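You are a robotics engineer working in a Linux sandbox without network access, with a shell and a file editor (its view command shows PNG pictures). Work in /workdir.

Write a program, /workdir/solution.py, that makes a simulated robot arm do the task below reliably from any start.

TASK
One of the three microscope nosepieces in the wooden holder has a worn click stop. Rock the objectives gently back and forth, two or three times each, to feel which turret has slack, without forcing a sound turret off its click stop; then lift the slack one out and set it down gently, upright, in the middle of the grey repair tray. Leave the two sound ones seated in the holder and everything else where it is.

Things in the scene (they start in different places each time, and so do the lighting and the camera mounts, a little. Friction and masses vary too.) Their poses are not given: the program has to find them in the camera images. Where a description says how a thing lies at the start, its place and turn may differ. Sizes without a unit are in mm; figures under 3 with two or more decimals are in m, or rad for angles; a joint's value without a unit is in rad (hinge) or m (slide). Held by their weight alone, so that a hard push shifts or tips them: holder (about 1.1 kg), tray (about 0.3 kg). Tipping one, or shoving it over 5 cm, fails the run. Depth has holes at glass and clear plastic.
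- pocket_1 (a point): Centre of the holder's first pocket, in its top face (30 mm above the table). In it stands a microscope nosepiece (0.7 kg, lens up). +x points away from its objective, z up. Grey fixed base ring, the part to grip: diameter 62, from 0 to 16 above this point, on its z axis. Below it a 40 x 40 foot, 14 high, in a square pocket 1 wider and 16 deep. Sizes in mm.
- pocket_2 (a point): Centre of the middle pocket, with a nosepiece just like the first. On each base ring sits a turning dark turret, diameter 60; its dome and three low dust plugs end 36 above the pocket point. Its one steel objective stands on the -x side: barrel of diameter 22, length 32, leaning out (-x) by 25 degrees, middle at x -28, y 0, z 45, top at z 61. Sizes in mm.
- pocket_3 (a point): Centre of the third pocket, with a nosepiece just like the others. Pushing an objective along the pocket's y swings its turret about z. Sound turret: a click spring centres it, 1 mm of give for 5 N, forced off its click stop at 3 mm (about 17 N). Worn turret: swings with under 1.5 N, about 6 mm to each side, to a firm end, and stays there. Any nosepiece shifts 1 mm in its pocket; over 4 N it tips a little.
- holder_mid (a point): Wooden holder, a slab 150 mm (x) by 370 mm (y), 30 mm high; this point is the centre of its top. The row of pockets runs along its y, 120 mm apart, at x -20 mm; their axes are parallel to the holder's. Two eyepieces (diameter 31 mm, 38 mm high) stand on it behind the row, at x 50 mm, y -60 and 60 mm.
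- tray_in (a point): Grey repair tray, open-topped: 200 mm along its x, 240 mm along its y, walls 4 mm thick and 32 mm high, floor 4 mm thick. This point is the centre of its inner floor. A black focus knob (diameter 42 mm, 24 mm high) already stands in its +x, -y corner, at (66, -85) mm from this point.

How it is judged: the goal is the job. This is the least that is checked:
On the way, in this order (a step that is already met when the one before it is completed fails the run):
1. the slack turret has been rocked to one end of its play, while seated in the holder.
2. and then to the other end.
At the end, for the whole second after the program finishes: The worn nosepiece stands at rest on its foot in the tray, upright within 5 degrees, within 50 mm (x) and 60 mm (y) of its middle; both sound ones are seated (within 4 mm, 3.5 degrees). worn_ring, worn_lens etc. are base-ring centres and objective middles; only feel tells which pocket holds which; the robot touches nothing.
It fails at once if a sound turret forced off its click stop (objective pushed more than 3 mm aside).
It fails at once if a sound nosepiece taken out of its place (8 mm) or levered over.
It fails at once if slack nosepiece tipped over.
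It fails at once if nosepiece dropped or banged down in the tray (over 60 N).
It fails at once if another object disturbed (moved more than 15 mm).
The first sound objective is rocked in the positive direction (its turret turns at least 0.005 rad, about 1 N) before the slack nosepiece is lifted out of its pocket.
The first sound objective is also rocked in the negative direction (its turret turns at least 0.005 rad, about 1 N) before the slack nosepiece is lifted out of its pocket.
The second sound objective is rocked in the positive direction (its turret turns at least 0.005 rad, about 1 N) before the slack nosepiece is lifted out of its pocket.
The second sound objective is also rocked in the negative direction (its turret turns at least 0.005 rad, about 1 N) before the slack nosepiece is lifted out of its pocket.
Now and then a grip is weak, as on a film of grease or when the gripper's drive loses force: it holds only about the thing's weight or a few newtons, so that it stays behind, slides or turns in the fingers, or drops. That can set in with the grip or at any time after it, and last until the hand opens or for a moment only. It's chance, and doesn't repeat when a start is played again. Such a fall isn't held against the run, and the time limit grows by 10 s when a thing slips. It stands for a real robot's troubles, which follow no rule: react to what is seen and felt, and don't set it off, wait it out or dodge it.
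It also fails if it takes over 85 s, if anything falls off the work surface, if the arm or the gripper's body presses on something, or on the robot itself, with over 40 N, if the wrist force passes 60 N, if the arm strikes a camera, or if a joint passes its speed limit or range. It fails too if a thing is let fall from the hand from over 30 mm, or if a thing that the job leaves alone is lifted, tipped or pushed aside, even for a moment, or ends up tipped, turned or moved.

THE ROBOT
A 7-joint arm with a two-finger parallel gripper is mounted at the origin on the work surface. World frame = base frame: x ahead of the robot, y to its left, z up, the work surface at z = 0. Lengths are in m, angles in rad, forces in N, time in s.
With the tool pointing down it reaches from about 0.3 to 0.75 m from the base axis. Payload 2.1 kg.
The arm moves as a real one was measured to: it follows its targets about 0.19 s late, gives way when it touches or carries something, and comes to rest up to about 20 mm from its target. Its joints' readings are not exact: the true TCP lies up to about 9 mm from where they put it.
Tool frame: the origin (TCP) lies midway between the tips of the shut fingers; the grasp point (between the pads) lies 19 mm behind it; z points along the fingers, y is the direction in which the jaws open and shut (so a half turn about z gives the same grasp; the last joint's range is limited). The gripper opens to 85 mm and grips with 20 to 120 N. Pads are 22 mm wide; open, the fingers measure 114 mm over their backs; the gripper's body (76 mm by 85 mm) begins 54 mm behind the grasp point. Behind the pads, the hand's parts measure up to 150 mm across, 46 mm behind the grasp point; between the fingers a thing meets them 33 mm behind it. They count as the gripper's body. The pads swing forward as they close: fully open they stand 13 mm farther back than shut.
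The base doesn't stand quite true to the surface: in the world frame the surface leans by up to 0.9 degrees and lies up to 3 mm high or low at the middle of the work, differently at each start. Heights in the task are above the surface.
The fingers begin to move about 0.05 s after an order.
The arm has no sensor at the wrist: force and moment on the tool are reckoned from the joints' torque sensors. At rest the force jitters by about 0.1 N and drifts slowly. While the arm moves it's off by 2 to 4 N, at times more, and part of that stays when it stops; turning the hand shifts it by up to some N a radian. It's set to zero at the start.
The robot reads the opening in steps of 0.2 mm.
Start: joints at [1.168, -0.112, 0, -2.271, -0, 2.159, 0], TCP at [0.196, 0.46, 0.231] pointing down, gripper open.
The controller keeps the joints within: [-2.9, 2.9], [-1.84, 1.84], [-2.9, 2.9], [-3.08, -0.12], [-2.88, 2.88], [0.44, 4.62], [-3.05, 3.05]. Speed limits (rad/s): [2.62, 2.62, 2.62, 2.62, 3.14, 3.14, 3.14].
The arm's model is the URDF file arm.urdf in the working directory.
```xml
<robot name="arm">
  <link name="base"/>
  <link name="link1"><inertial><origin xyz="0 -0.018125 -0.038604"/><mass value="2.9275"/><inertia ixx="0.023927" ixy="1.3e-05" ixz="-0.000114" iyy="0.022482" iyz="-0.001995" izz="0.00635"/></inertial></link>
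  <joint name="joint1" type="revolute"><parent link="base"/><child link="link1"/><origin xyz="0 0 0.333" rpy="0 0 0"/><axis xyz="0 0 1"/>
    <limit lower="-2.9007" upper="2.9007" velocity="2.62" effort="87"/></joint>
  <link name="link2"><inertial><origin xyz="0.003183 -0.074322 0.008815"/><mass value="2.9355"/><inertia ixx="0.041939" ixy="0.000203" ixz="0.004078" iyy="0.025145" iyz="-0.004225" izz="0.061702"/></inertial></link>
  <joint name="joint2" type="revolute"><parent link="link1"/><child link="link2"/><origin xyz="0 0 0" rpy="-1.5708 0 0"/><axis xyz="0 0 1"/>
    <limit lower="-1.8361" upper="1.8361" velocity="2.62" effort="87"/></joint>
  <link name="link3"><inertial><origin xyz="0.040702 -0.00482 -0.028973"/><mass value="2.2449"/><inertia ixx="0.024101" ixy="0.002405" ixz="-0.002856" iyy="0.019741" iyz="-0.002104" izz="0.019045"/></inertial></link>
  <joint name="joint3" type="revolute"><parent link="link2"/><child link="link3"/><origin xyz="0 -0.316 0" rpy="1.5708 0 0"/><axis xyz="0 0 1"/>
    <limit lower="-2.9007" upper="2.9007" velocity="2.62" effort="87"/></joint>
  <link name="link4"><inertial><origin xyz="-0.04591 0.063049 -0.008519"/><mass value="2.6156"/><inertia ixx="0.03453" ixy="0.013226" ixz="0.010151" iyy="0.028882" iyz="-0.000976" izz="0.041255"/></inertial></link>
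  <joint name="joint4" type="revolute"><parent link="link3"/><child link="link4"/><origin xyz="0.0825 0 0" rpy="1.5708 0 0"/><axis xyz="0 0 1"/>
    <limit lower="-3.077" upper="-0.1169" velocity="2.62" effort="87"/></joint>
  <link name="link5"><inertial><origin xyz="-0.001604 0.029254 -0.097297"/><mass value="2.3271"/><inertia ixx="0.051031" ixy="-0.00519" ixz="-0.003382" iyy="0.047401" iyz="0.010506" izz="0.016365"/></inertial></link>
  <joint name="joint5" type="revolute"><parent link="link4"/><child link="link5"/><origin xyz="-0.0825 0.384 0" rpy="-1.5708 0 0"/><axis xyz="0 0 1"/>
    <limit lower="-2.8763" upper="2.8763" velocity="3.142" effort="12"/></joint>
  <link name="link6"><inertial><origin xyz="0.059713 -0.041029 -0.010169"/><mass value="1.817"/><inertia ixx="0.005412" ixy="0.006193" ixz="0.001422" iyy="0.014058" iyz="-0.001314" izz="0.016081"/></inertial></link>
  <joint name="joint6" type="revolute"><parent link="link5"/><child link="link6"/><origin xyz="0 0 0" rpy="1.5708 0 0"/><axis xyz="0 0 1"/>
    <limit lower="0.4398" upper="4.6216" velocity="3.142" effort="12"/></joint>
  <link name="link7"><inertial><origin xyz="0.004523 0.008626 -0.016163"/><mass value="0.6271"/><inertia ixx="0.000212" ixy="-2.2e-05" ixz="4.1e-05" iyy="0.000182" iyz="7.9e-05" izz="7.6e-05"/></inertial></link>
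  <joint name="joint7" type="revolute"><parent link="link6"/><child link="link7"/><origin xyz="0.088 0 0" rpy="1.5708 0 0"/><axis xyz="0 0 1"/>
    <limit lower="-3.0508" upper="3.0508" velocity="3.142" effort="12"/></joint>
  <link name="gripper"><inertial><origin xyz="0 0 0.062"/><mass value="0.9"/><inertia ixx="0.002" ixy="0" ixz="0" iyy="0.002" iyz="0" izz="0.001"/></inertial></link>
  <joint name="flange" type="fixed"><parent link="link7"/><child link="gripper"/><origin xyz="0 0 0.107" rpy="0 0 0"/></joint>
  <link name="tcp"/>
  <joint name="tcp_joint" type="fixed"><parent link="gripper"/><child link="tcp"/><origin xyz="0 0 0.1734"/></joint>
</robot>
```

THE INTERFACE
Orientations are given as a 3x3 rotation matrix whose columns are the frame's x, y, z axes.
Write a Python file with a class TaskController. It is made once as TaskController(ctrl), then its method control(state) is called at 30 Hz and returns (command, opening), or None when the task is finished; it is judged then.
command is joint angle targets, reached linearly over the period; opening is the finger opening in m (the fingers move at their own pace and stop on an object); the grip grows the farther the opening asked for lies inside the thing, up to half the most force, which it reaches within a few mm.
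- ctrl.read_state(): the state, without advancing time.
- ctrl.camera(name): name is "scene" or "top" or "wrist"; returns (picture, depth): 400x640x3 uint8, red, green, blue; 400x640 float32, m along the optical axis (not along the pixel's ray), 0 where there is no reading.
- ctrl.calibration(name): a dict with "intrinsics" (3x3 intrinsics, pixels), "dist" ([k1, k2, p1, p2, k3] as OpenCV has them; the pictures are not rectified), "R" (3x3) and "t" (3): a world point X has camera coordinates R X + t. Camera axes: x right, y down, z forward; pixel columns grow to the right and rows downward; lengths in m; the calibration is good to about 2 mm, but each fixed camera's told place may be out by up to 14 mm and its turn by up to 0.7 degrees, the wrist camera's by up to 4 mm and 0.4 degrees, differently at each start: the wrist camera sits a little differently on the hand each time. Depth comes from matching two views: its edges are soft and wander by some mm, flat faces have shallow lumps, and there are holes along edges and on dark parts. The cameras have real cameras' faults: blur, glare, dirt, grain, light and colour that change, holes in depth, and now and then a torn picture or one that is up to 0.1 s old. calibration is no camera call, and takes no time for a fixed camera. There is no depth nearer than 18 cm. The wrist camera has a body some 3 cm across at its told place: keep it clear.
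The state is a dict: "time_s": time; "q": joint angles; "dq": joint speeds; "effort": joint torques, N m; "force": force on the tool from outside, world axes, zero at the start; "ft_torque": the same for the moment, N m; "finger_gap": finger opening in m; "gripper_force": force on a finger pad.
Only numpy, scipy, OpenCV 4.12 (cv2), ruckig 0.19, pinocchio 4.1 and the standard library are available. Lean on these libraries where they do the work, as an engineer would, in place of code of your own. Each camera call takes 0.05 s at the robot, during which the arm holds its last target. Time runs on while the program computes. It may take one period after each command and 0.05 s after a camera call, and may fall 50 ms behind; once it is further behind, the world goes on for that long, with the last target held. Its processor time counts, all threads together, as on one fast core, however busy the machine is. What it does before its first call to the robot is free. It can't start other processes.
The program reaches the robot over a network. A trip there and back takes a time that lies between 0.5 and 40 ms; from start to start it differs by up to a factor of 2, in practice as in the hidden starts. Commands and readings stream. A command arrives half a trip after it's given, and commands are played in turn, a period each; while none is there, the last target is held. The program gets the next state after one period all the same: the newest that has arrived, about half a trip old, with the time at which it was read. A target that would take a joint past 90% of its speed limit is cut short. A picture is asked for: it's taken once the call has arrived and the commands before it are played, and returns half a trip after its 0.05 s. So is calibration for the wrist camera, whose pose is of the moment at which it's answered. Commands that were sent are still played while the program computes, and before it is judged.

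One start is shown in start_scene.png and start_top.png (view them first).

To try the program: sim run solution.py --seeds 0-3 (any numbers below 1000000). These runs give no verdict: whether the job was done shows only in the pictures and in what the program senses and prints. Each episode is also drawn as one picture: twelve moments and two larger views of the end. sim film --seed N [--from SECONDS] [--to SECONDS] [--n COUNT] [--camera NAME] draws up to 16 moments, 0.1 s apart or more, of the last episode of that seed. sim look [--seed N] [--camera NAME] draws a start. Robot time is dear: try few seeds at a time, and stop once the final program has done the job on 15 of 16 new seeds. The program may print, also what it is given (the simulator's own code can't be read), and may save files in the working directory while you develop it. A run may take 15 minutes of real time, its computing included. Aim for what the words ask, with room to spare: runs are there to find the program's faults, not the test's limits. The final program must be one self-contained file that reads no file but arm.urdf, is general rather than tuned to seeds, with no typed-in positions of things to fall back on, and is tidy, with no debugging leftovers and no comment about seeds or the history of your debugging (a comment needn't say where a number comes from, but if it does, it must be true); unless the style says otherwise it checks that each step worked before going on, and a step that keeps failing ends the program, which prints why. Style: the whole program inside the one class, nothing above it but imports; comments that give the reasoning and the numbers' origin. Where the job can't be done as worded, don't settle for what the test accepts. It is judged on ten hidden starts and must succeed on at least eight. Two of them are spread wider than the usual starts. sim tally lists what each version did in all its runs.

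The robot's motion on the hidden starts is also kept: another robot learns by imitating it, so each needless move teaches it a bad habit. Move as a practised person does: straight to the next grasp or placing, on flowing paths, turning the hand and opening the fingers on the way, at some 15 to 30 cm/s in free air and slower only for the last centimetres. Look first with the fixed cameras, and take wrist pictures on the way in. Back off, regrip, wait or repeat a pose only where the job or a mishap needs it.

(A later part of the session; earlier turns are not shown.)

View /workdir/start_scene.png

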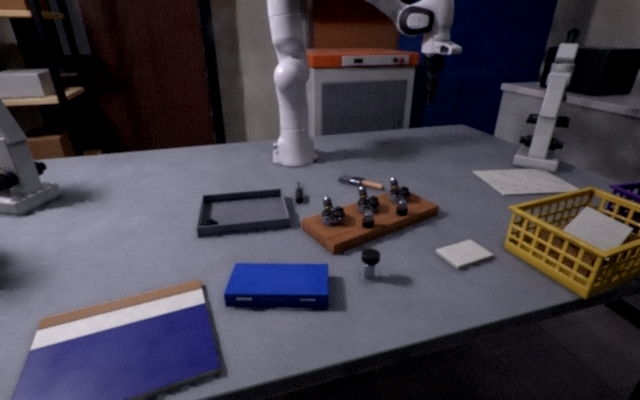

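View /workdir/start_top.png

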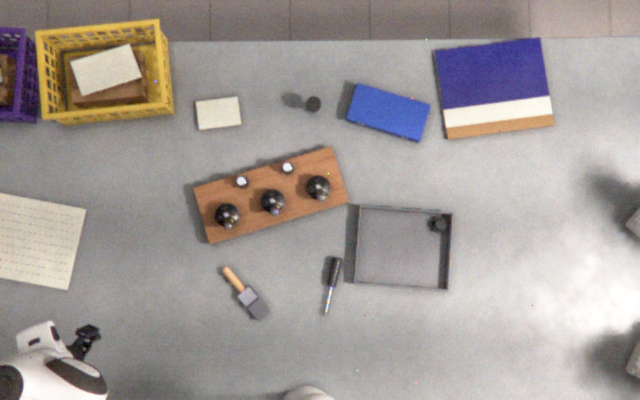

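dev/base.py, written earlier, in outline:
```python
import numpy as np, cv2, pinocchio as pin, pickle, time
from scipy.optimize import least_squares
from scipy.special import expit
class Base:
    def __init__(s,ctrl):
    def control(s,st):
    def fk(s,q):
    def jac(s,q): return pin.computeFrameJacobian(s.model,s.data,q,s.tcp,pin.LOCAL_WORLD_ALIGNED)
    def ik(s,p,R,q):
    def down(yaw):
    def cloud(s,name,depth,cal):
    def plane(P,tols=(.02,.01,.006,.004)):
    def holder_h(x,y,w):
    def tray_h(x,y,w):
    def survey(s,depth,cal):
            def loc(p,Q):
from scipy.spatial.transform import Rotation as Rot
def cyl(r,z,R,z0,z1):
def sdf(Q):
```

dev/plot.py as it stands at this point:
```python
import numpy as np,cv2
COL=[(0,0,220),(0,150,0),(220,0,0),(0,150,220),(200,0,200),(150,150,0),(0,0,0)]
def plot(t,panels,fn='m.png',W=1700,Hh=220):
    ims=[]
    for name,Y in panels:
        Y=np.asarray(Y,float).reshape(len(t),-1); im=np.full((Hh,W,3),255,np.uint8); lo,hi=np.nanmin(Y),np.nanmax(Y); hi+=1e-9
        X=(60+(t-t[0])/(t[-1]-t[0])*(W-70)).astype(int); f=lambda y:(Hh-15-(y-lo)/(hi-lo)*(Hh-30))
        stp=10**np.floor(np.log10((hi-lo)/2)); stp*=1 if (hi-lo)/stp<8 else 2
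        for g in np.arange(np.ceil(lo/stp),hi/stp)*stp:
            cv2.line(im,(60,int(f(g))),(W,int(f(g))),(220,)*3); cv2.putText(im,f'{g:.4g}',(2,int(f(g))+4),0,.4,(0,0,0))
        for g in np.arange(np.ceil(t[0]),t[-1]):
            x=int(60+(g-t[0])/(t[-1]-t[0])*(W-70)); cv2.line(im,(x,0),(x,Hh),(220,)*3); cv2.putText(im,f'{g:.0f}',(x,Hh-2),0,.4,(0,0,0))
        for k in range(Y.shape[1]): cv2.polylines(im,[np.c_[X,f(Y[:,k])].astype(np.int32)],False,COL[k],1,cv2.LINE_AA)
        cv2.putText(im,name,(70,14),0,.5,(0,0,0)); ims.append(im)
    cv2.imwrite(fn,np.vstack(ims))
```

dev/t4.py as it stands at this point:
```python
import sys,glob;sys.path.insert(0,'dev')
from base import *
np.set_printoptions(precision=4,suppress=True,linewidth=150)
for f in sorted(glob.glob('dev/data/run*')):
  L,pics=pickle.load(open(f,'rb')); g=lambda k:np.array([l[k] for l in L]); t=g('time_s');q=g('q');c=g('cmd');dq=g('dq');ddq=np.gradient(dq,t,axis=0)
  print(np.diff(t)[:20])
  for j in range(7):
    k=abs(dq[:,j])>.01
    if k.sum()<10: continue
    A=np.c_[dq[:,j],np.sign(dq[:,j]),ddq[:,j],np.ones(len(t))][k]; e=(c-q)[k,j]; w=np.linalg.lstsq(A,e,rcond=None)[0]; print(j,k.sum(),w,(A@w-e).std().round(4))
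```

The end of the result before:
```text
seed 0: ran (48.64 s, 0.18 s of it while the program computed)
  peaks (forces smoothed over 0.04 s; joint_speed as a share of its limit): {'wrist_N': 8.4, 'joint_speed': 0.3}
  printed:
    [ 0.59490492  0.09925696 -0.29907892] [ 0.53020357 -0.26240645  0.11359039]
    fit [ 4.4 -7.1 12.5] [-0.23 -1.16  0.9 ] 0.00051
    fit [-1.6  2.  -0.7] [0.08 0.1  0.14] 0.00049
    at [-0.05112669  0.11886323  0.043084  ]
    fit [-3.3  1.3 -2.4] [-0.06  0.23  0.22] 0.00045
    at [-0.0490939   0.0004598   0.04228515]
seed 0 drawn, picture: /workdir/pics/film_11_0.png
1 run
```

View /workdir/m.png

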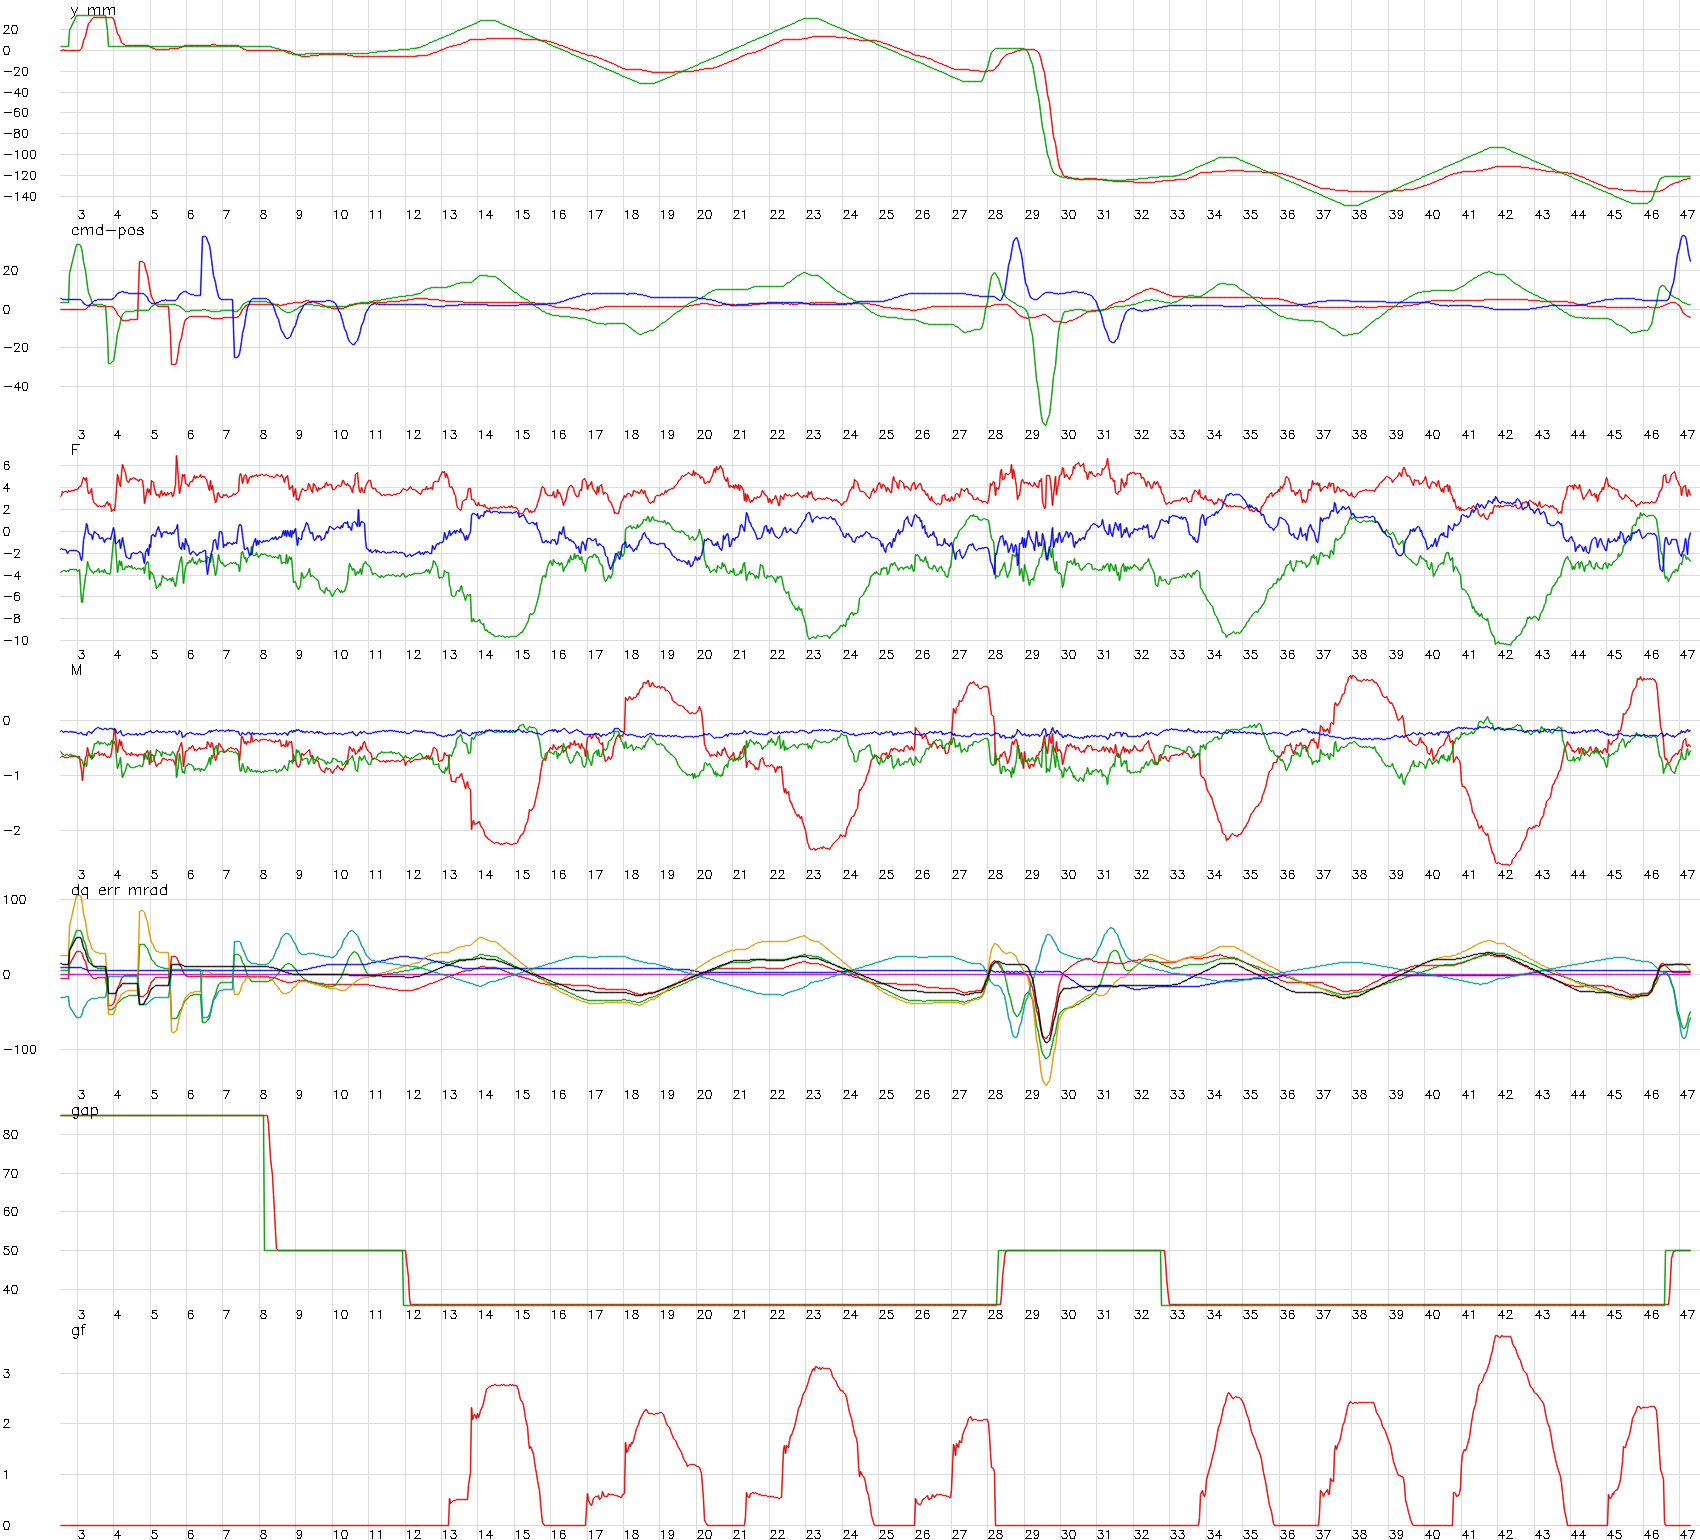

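```bash
cd /workdir; cat > dev/t5.py <<'E'
import sys,glob;sys.path.insert(0,'dev')
from base import *
from plot import *
np.set_printoptions(precision=1,suppress=True,linewidth=200)
class B(Base):
    def run(s): yield
b=B(None)
L,pics=pickle.load(open(sorted(glob.glob('dev/data/run*'))[-1],'rb'))
g=lambda k:np.array([l[k] for l in L])
t=g('time_s');P=np.array([b.fk(q)[0] for q in g('q')]);C=np.array([b.fk(q)[0] for q in g('cmd')])
R=b.fk(L[-1]['cmd'])[1]@np.diag([1,-1,-1]);P=P@R*1e3;C=C@R*1e3
for t0,ax in((3.7,1),(4.55,0),(5.45,0),(6.3,2),(7.15,2)):
    i=np.searchsorted(t,t0); print(C[i:i+22,ax]-P[i,ax]);print(P[i:i+22,ax]-P[i,ax]);print()
im=np.full((900,1600,3),255,np.uint8)
for j,(a,c) in enumerate(((12,28),(33,46.5))):
    k=(t>a)&(t<c); y=P[k,1]-P[k,1].mean(); f=2*g('gripper_force')[k]
    for x in range(-20,21,2): cv2.line(im,(800+x*38,j*450),(800+x*38,j*450+440),(220,)*3); cv2.putText(im,str(x),(800+x*38,j*450+440),0,.5,0)
    for x in range(9): cv2.line(im,(0,j*450+420-x*50),(1600,j*450+420-x*50),(220,)*3)
    cv2.polylines(im,[np.c_[800+y*38,j*450+420-f*50].astype(np.int32)],False,(0,0,200),1,cv2.LINE_AA)
cv2.imwrite('m.png',im)
E
python3 dev/t5.py
```

View /workdir/m.png

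View /workdir/pics/film_11_0.png

```text
[  2.1   2.1   2.1 -12.9 -27.9 -27.9 -27.9 -27.9 -27.9 -27.9 -27.9 -27.9 -27.9 -27.9 -27.9 -27.9 -27.9 -27.9 -27.9 -27.9 -27.9 -27.9]
[  0.   -0.    0.    0.    0.1   0.1   0.1  -0.2  -1.3  -3.9  -7.5 -11.4 -15.2 -18.7 -21.6 -23.8 -25.3 -26.3 -26.7 -26.9 -26.8 -26.9]

[-5.5 -5.5 -5.5 -5.5  9.5 24.5 24.5 24.5 24.5 24.5 24.5 24.5 24.5 24.5 24.5 24.5 24.5 24.5 24.5 24.5 24.5 24.5]
[ 0.   0.   0.  -0.  -0.  -0.1 -0.1 -0.1  0.1  1.   3.3  6.4  9.8 13.  15.8 18.1 19.9 21.2 22.1 22.7 22.9 23. ]

[  1.5   1.5   1.5 -13.5 -28.5 -28.5 -28.5 -28.5 -28.5 -28.5 -28.5 -28.5 -28.5 -28.5 -28.5 -28.5 -28.5 -28.5 -28.5 -28.5 -28.5 -28.5]
[  0.    0.    0.1   0.1   0.1   0.1   0.1  -0.   -1.   -3.5  -6.8 -10.5 -13.9 -17.  -19.5 -21.5 -22.9 -23.8 -24.3 -24.5 -24.6 -24.7]

[ 7.2  7.2  7.2 22.2 37.2 37.2 37.2 37.2 37.2 37.2 37.2 37.2 37.2 37.2 37.2 37.2 37.2 37.2 37.2 37.2 37.2 37.2]
[ 0.  -0.  -0.1 -0.1 -0.2 -0.2 -0.2  0.2  1.4  4.   7.5 11.6 15.9 19.8 23.4 26.4 28.8 30.6 31.7 32.3 32.4 32.4]

[  4.9   4.9   4.9   4.9 -10.1 -25.1 -25.1 -25.1 -25.1 -25.1 -25.1 -25.1 -25.1 -25.1 -25.1 -25.1 -25.1 -25.1 -25.1 -25.1 -25.1 -25.1]
[  0.   -0.   -0.   -0.   -0.   -0.   -0.   -0.   -0.4  -1.9  -4.5  -8.2 -12.4 -16.5 -20.3 -23.5 -26.2 -28.1 -29.5 -30.3 -30.6 -30.7]
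```

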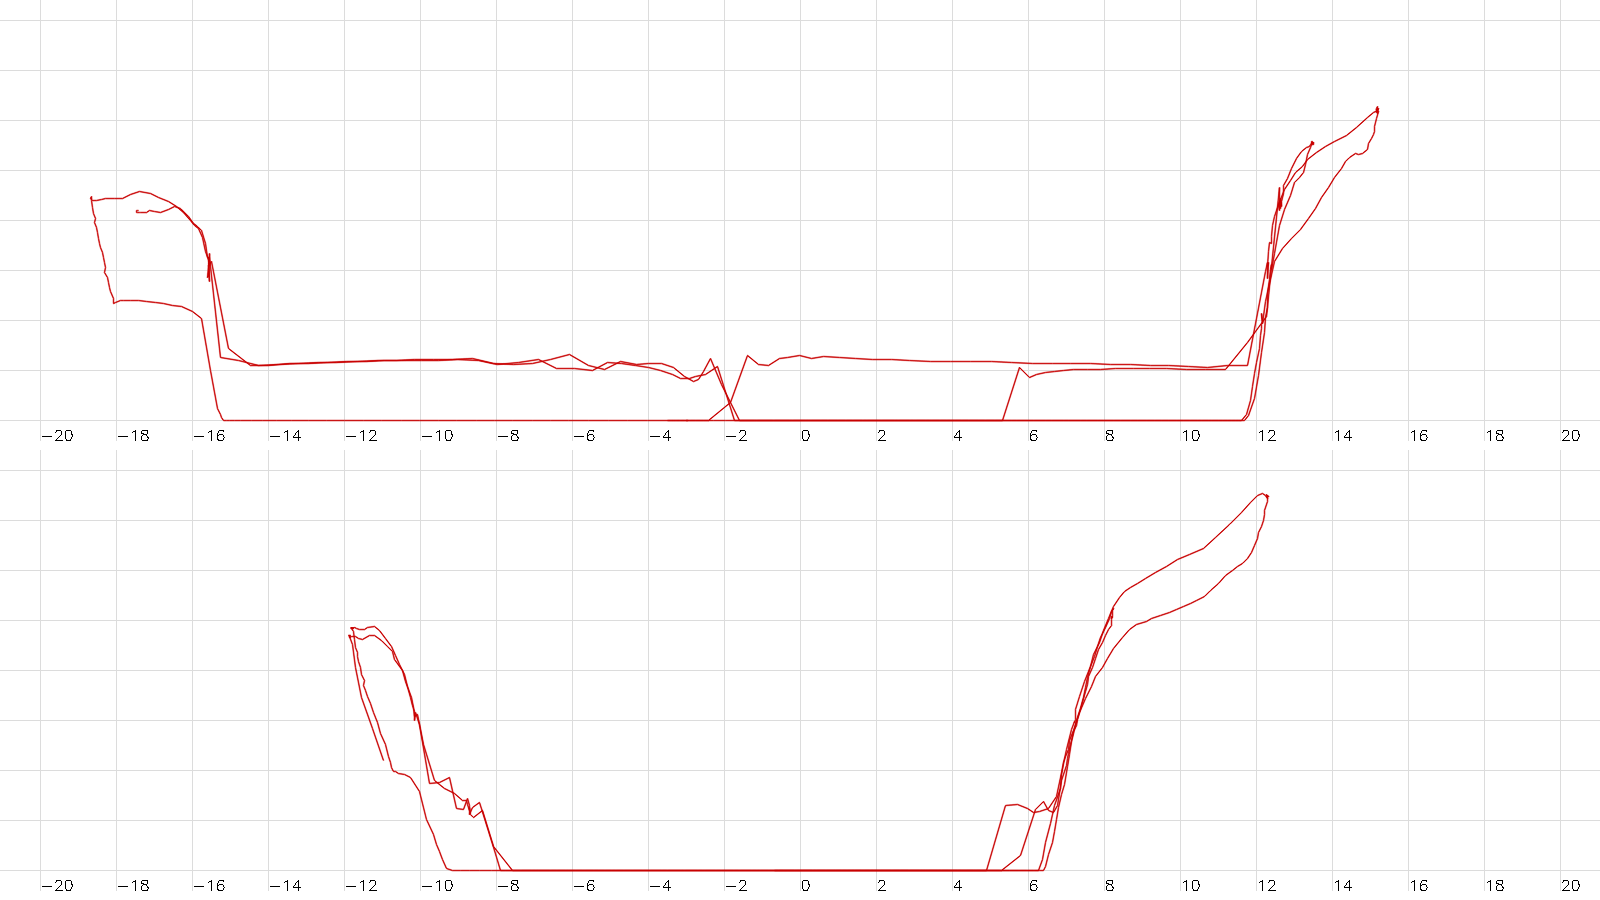

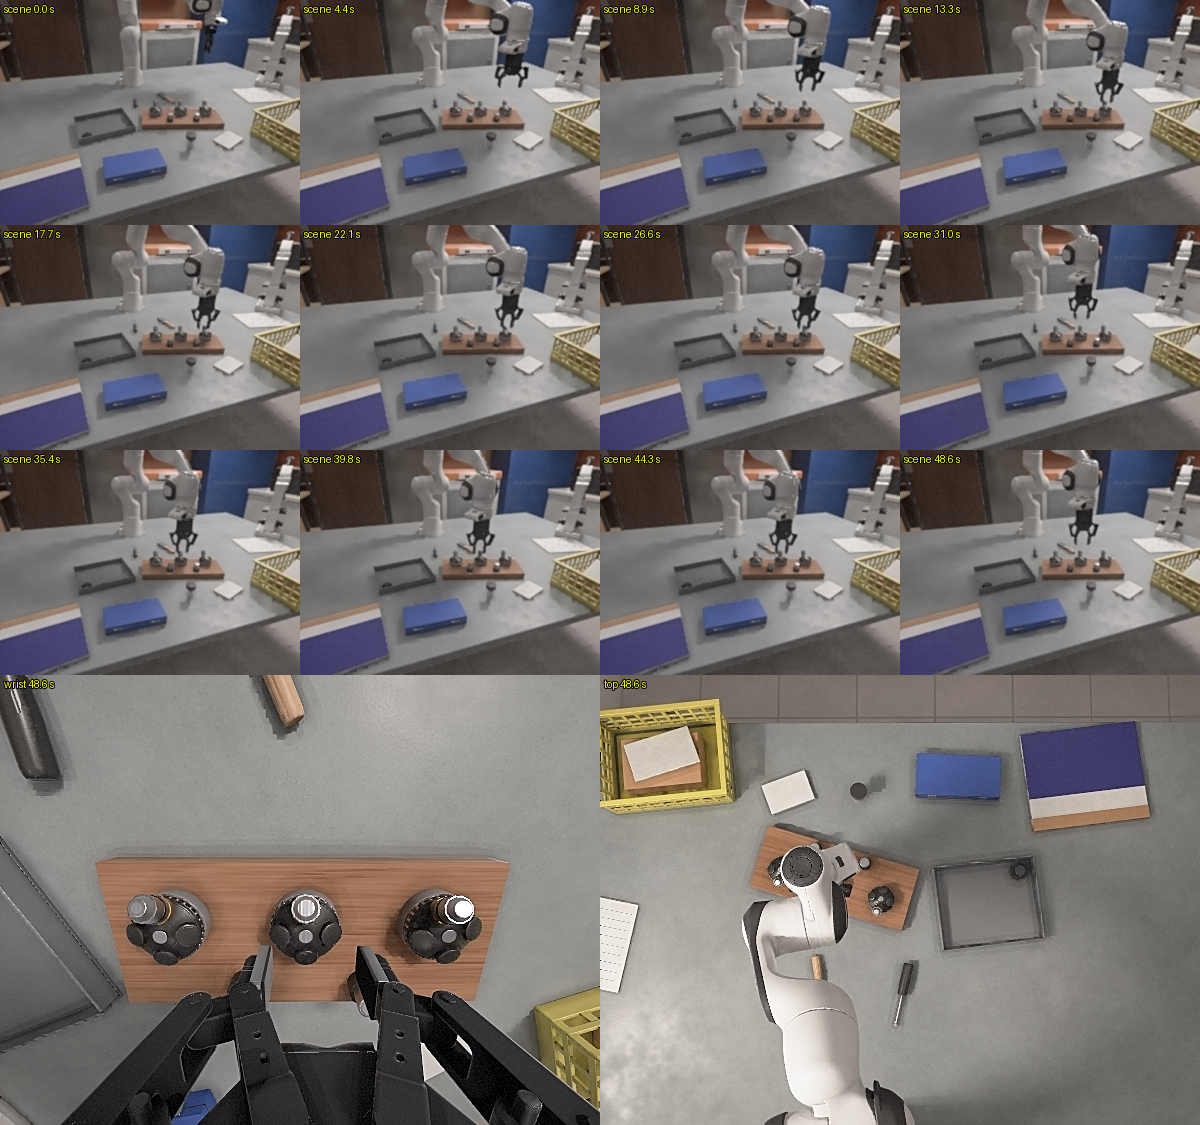

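```bash
cd /workdir; cat > dev/t6.py <<'E'
import sys,glob;sys.path.insert(0,'dev')
from base import *
from scipy.signal import savgol_filter as sg
np.set_printoptions(precision=2,suppress=True,linewidth=200)
class B(Base):
    def run(s): yield
b=B(None)
runs=[pickle.load(open(f,'rb'))[0] for f in sorted(glob.glob('dev/data/run*'))]
for off in (0,.1734):
 for d in (.06,.09,.11,.13,.15):
  A=[];y=[]
  for ri,L in enumerate(runs):
    g=lambda k:np.array([l[k] for l in L]); t=g('time_s');q=g('q');c=g('cmd');dq=g('dq');ddq=np.gradient(dq,t,axis=0); gf=g('gripper_force')
    cd=np.array([np.interp(t-d,t,c[:,j]) for j in range(7)]).T
    for i in range(8,len(t)-2):
        if t[i+1]-t[i-6]>7.1/30: continue
        J=b.jac(q[i]).copy(); p,R=b.fk(q[i]); Jt=J.copy(); J[:3]-=pin.skew(-off*R[:,2])@J[3:]
        tau=pin.rnea(b.model,b.data,q[i],dq[i],ddq[i])-pin.rnea(b.model,b.data,q[i],0*dq[i],0*dq[i])
        if gf[i]>0:
            Fy=L[i]['force']@R[:,1]-np.median(g('force')[300:]@R[:,1]); tau=tau-Jt[:3].T@(R[:,1]*np.sign(Fy)*2*gf[i])
        e=cd[i]-q[i]; Kt=J[:3].T@J[:3];Kr=J[3:].T@J[3:]
        for j in range(7):
            if abs(dq[i,j])<.008: continue
            E=np.eye(7)[j]; bias=np.zeros(21);bias[ri*7+j]=1
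            A.append(np.r_[E*e[j],(Kt@e)[j],(Kr@e)[j],-E*dq[i,j],-(Kt@dq[i])[j],-(Kr@dq[i])[j],-E*np.sign(dq[i,j]),-ddq[i,j],bias]);y.append(tau[j])
  A=np.array(A);y=np.array(y)
  w=np.linalg.lstsq(A,y,rcond=None)[0]; print(off,d,(A@w-y).std().round(3),y.std().round(3),'Kq',w[:7],'Kx',w[7:9],'D',w[9:16],w[16:18],'f',w[18:25],w[25])
  K=np.r_[40,30,50,25,35,25,10,400,15]; y2=y-A[:,:9]@K; w=np.linalg.lstsq(A[:,9:],y2,rcond=None)[0]; print('    fixed',(A[:,9:]@w-y2).std().round(3),w[:7],w[7:9],'f',w[9:16],w[16],w[17:])
E
python3 dev/t6.py
```

```text
0 0.06 0.281 0.571 Kq [36.72 33.41 60.15  9.44  0.   35.33 13.4 ] Kx [215.6    2.18] D [ 8.29  6.8  -0.97  4.49  0.    6.7   2.28] [24.9   0.62] f [0.54 0.83 1.34 0.33 0.13 0.77 0.25] 0.29800046113103806
    fixed 0.458 [ 8.37  5.83 -9.03  7.97  0.    6.05  1.21] [56.45  3.32] f [0.78 0.91 1.5  0.84 0.25 0.6  0.36] 0.8561997670501612 [-0.28  1.71 -0.26 -1.13  0.   -0.49  0.07 -0.03  1.51 -0.03 -1.5  -0.   -0.26  0.1  -0.08  1.84 -0.37 -1.5  -0.25 -0.48  0.05]
0 0.09 0.249 0.571 Kq [47.86 39.29 53.75 12.01  0.   37.6   8.8 ] Kx [252.72   2.83] D [ 8.58  7.27 -4.17  4.75  0.    6.37  1.36] [25.8   0.52] f [0.68 0.95 1.27 0.43 0.13 0.79 0.18] 0.23265310277824336
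    fixed 0.351 [ 6.97  5.49 -7.87  7.28  0.    5.12  1.32] [47.72  2.66] f [0.79 0.91 1.36 0.83 0.21 0.59 0.34] 0.5404697727271113 [-0.29  1.73 -0.37 -1.13  0.   -0.45  0.06 -0.05  1.53 -0.18 -1.53 -0.   -0.28  0.07 -0.09  1.84 -0.4  -1.49 -0.21 -0.48  0.05]
0 0.11 0.232 0.571 Kq [53.7  42.2  46.68 13.43  0.   36.22  2.11] Kx [281.     3.21] D [ 8.11  7.25 -7.3   4.72  0.    5.63  0.44] [26.37  0.38] f [0.77 1.02 1.2  0.49 0.13 0.75 0.07] 0.14669498855099217
    fixed 0.297 [ 6.02  5.24 -7.15  6.79  0.    4.49  1.37] [41.75  2.23] f [0.78 0.91 1.27 0.83 0.19 0.59 0.33] 0.33764861674634133 [-0.29  1.74 -0.44 -1.13  0.   -0.43  0.05 -0.06  1.54 -0.27 -1.55 -0.   -0.28  0.05 -0.1   1.85 -0.41 -1.48 -0.19 -0.48  0.05]
0 0.13 0.226 0.571 Kq [56.87 43.39 36.83 14.45  0.   31.53 -4.51] Kx [308.06   4.18] D [  7.04   6.87 -11.35   4.53   0.     4.42  -0.21] [26.13  0.29] f [ 0.82  1.05  1.09  0.53  0.11  0.66 -0.04] 0.024223039521606118
    fixed 0.267 [ 5.07  4.96 -6.46  6.3   0.    3.87  1.39] [35.67  1.81] f [0.78 0.91 1.19 0.81 0.15 0.59 0.32] 0.13694983841344838 [-0.3   1.75 -0.51 -1.13  0.   -0.41  0.04 -0.08  1.55 -0.36 -1.56 -0.   -0.29  0.04 -0.1   1.84 -0.42 -1.47 -0.15 -0.48  0.05]
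0 0.15 0.246 0.571 Kq [56.   42.79 26.29 14.54  0.   25.23 -7.25] Kx [325.89   5.82] D [  5.5    6.2  -15.28   4.14   0.     3.07  -0.28] [23.75  0.3 ] f [ 0.82  1.04  0.97  0.53  0.09  0.54 -0.07] -0.1408604926310523
    fixed 0.275 [ 4.15  4.64 -5.81  5.79  0.    3.25  1.37] [29.2   1.41] f [0.78 0.89 1.12 0.8  0.12 0.59 0.31] -0.07097757045691264 [-0.3   1.76 -0.56 -1.13  0.   -0.39  0.04 -0.08  1.55 -0.42 -1.58 -0.   -0.3   0.02 -0.11  1.84 -0.42 -1.47 -0.12 -0.48  0.04]
0.1734 0.06 0.265 0.571 Kq [22.49 20.58 80.05 21.31  0.   28.39 20.01] Kx [261.58   8.43] D [ 5.9   5.38 11.1   6.24  0.    4.05  3.22] [31.3   2.03] f [0.49 0.84 1.4  0.52 0.04 0.76 0.44] 0.35121437609418193
    fixed 0.376 [ 8.01  7.2  -5.57  7.02  0.    3.6   1.28] [57.88  3.28] f [0.8  1.2  1.32 0.7  0.06 0.72 0.36] 0.8132579719898502 [-0.21  1.72 -0.19 -1.09  0.   -0.18  0.07 -0.05  1.42 -0.01 -0.91  0.   -0.13  0.09 -0.05  1.68 -0.25 -1.07 -0.06 -0.22  0.05]
0.1734 0.09 0.221 0.571 Kq [29.94 23.27 73.78 25.64  0.   29.26 21.17] Kx [316.59  12.6 ] D [5.98 5.69 6.65 6.51 0.   3.55 2.96] [33.32  2.41] f [0.62 0.97 1.32 0.64 0.04 0.8  0.5 ] 0.3005965376832196
    fixed 0.261 [ 6.75  6.85 -5.11  6.36  0.    2.95  1.31] [48.2   2.67] f [0.81 1.2  1.21 0.7  0.04 0.71 0.34] 0.4961409563448953 [-0.22  1.75 -0.29 -1.09  0.   -0.16  0.06 -0.07  1.43 -0.16 -0.93  0.   -0.12  0.07 -0.05  1.69 -0.28 -1.05 -0.04 -0.22  0.05]
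0.1734 0.11 0.191 0.571 Kq [33.62 23.48 65.71 28.1   0.   26.83 17.82] Kx [359.74  15.74] D [5.51 5.54 2.03 6.44 0.   2.71 2.26] [34.61  2.5 ] f [0.7  1.04 1.23 0.71 0.03 0.77 0.47] 0.21701025105776336
    fixed 0.203 [ 5.89  6.58 -4.82  5.9   0.    2.51  1.3 ] [41.65  2.27] f [0.81 1.2  1.13 0.69 0.03 0.71 0.33] 0.29364264115411653 [-0.22  1.76 -0.35 -1.09  0.   -0.16  0.05 -0.09  1.44 -0.25 -0.94  0.   -0.11  0.06 -0.06  1.69 -0.29 -1.05 -0.03 -0.22  0.05]
0.1734 0.13 0.174 0.571 Kq [35.62 21.99 53.61 29.56  0.   21.21 11.72] Kx [402.3  19.2] D [ 4.61  5.12 -4.07  6.07  0.    1.5   1.4 ] [34.89  2.47] f [0.76 1.07 1.09 0.75 0.03 0.68 0.4 ] 0.08686633156507713
    fixed 0.178 [ 5.03  6.27 -4.54  5.42  0.    2.05  1.28] [35.03  1.88] f [0.81 1.19 1.06 0.68 0.02 0.71 0.32] 0.09451165889528917 [-0.23  1.77 -0.41 -1.09  0.   -0.15  0.05 -0.1   1.45 -0.33 -0.95 -0.   -0.11  0.04 -0.06  1.69 -0.3  -1.04 -0.02 -0.22  0.05]
0.1734 0.15 0.194 0.571 Kq [34.67 19.4  39.88 29.    0.   13.22  6.25] Kx [435.94  22.59] D [  3.36   4.57 -10.15   5.34   0.     0.16   0.83] [32.74  2.3 ] f [0.78 1.07 0.93 0.74 0.01 0.55 0.34] -0.09341071363683973
    fixed 0.202 [ 4.17  5.93 -4.22  4.93  0.    1.59  1.22] [28.14  1.5 ] f [0.81 1.18 1.   0.66 0.01 0.71 0.32] -0.10996660511536917 [-0.23  1.78 -0.45 -1.09  0.   -0.14  0.04 -0.11  1.45 -0.39 -0.96 -0.   -0.1   0.03 -0.07  1.69 -0.3  -1.04 -0.01 -0.21  0.05]
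```

```bash
cd /workdir; cat > dev/t7.py <<'E'
import sys,glob;sys.path.insert(0,'dev')
from base import *
class B(Base):
    def run(s): yield
b=B(None); N=[]
for f in sorted(glob.glob('dev/data/run*'))[:2]:
    L,pics=pickle.load(open(f,'rb')); pe,Re=b.fk(L[-1]['q']); yaw=np.arctan2(Re[1,0],Re[0,0])
    R0=Rot.from_rotvec([0,0,yaw]).as_matrix(); o0=pe-R0@[-.05,.12,.075]
    for im,cal,st in pics[:3]:
        P=b.cloud('wrist',im[1],cal)[im[1]>0]; t=time.process_time(); o,R=fit(P,o0,R0); print(time.process_time()-t); W=(P-o)@R
        for y in(-.12,0,.12):
            w=W-[-.02,y,0]; N.append(w[(np.hypot(w[:,0],w[:,1])<.05)&(w[:,2]>.003)])
N=np.vstack(N); r=np.hypot(N[:,0],N[:,1]); a=np.degrees(np.arctan2(abs(N[:,1]),N[:,0]))
img=np.full((700,1800,3),255,np.uint8)
for j,a0 in enumerate((45,90,135,177)):
    k=abs(a-a0)<5
    for g in range(0,70,10): cv2.line(img,(j*450,680-g*10),(j*450+440,680-g*10),(200,)*3); g<50 and cv2.line(img,(j*450+g*10,0),(j*450+g*10,700),(200,)*3)
    for rr,z in zip(r[k],N[k,2]): cv2.circle(img,(int(j*450+rr*1e4),int(680-z*1e4)),1,0)
cv2.imwrite('m.png',img)
E
OMP_NUM_THREADS=1 python3 dev/t7.py
```

View /workdir/m.png

```text
fit [ 3.3 -7.9 12.7] [-0.24 -1.15  0.53] 0.00053
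0.20384456099999992
fit [ 3.5 -8.  12.7] [-0.25 -1.17  0.53] 0.00053
0.09229452000000005
fit [ 1.3 -7.3 12.1] [-0.31 -0.92  0.68] 0.00048
0.13988150999999993
fit [ 10.3 -31.9   4.2] [-1.02  0.23 -0.1 ] 0.0005
0.10138651099999985
fit [ 10.2 -32.2   4.3] [-1.02  0.23 -0.15] 0.00051
0.09527085099999999
fit [  9.4 -29.5   3.9] [-0.86  0.4  -0.01] 0.00048
0.10107212799999976
```

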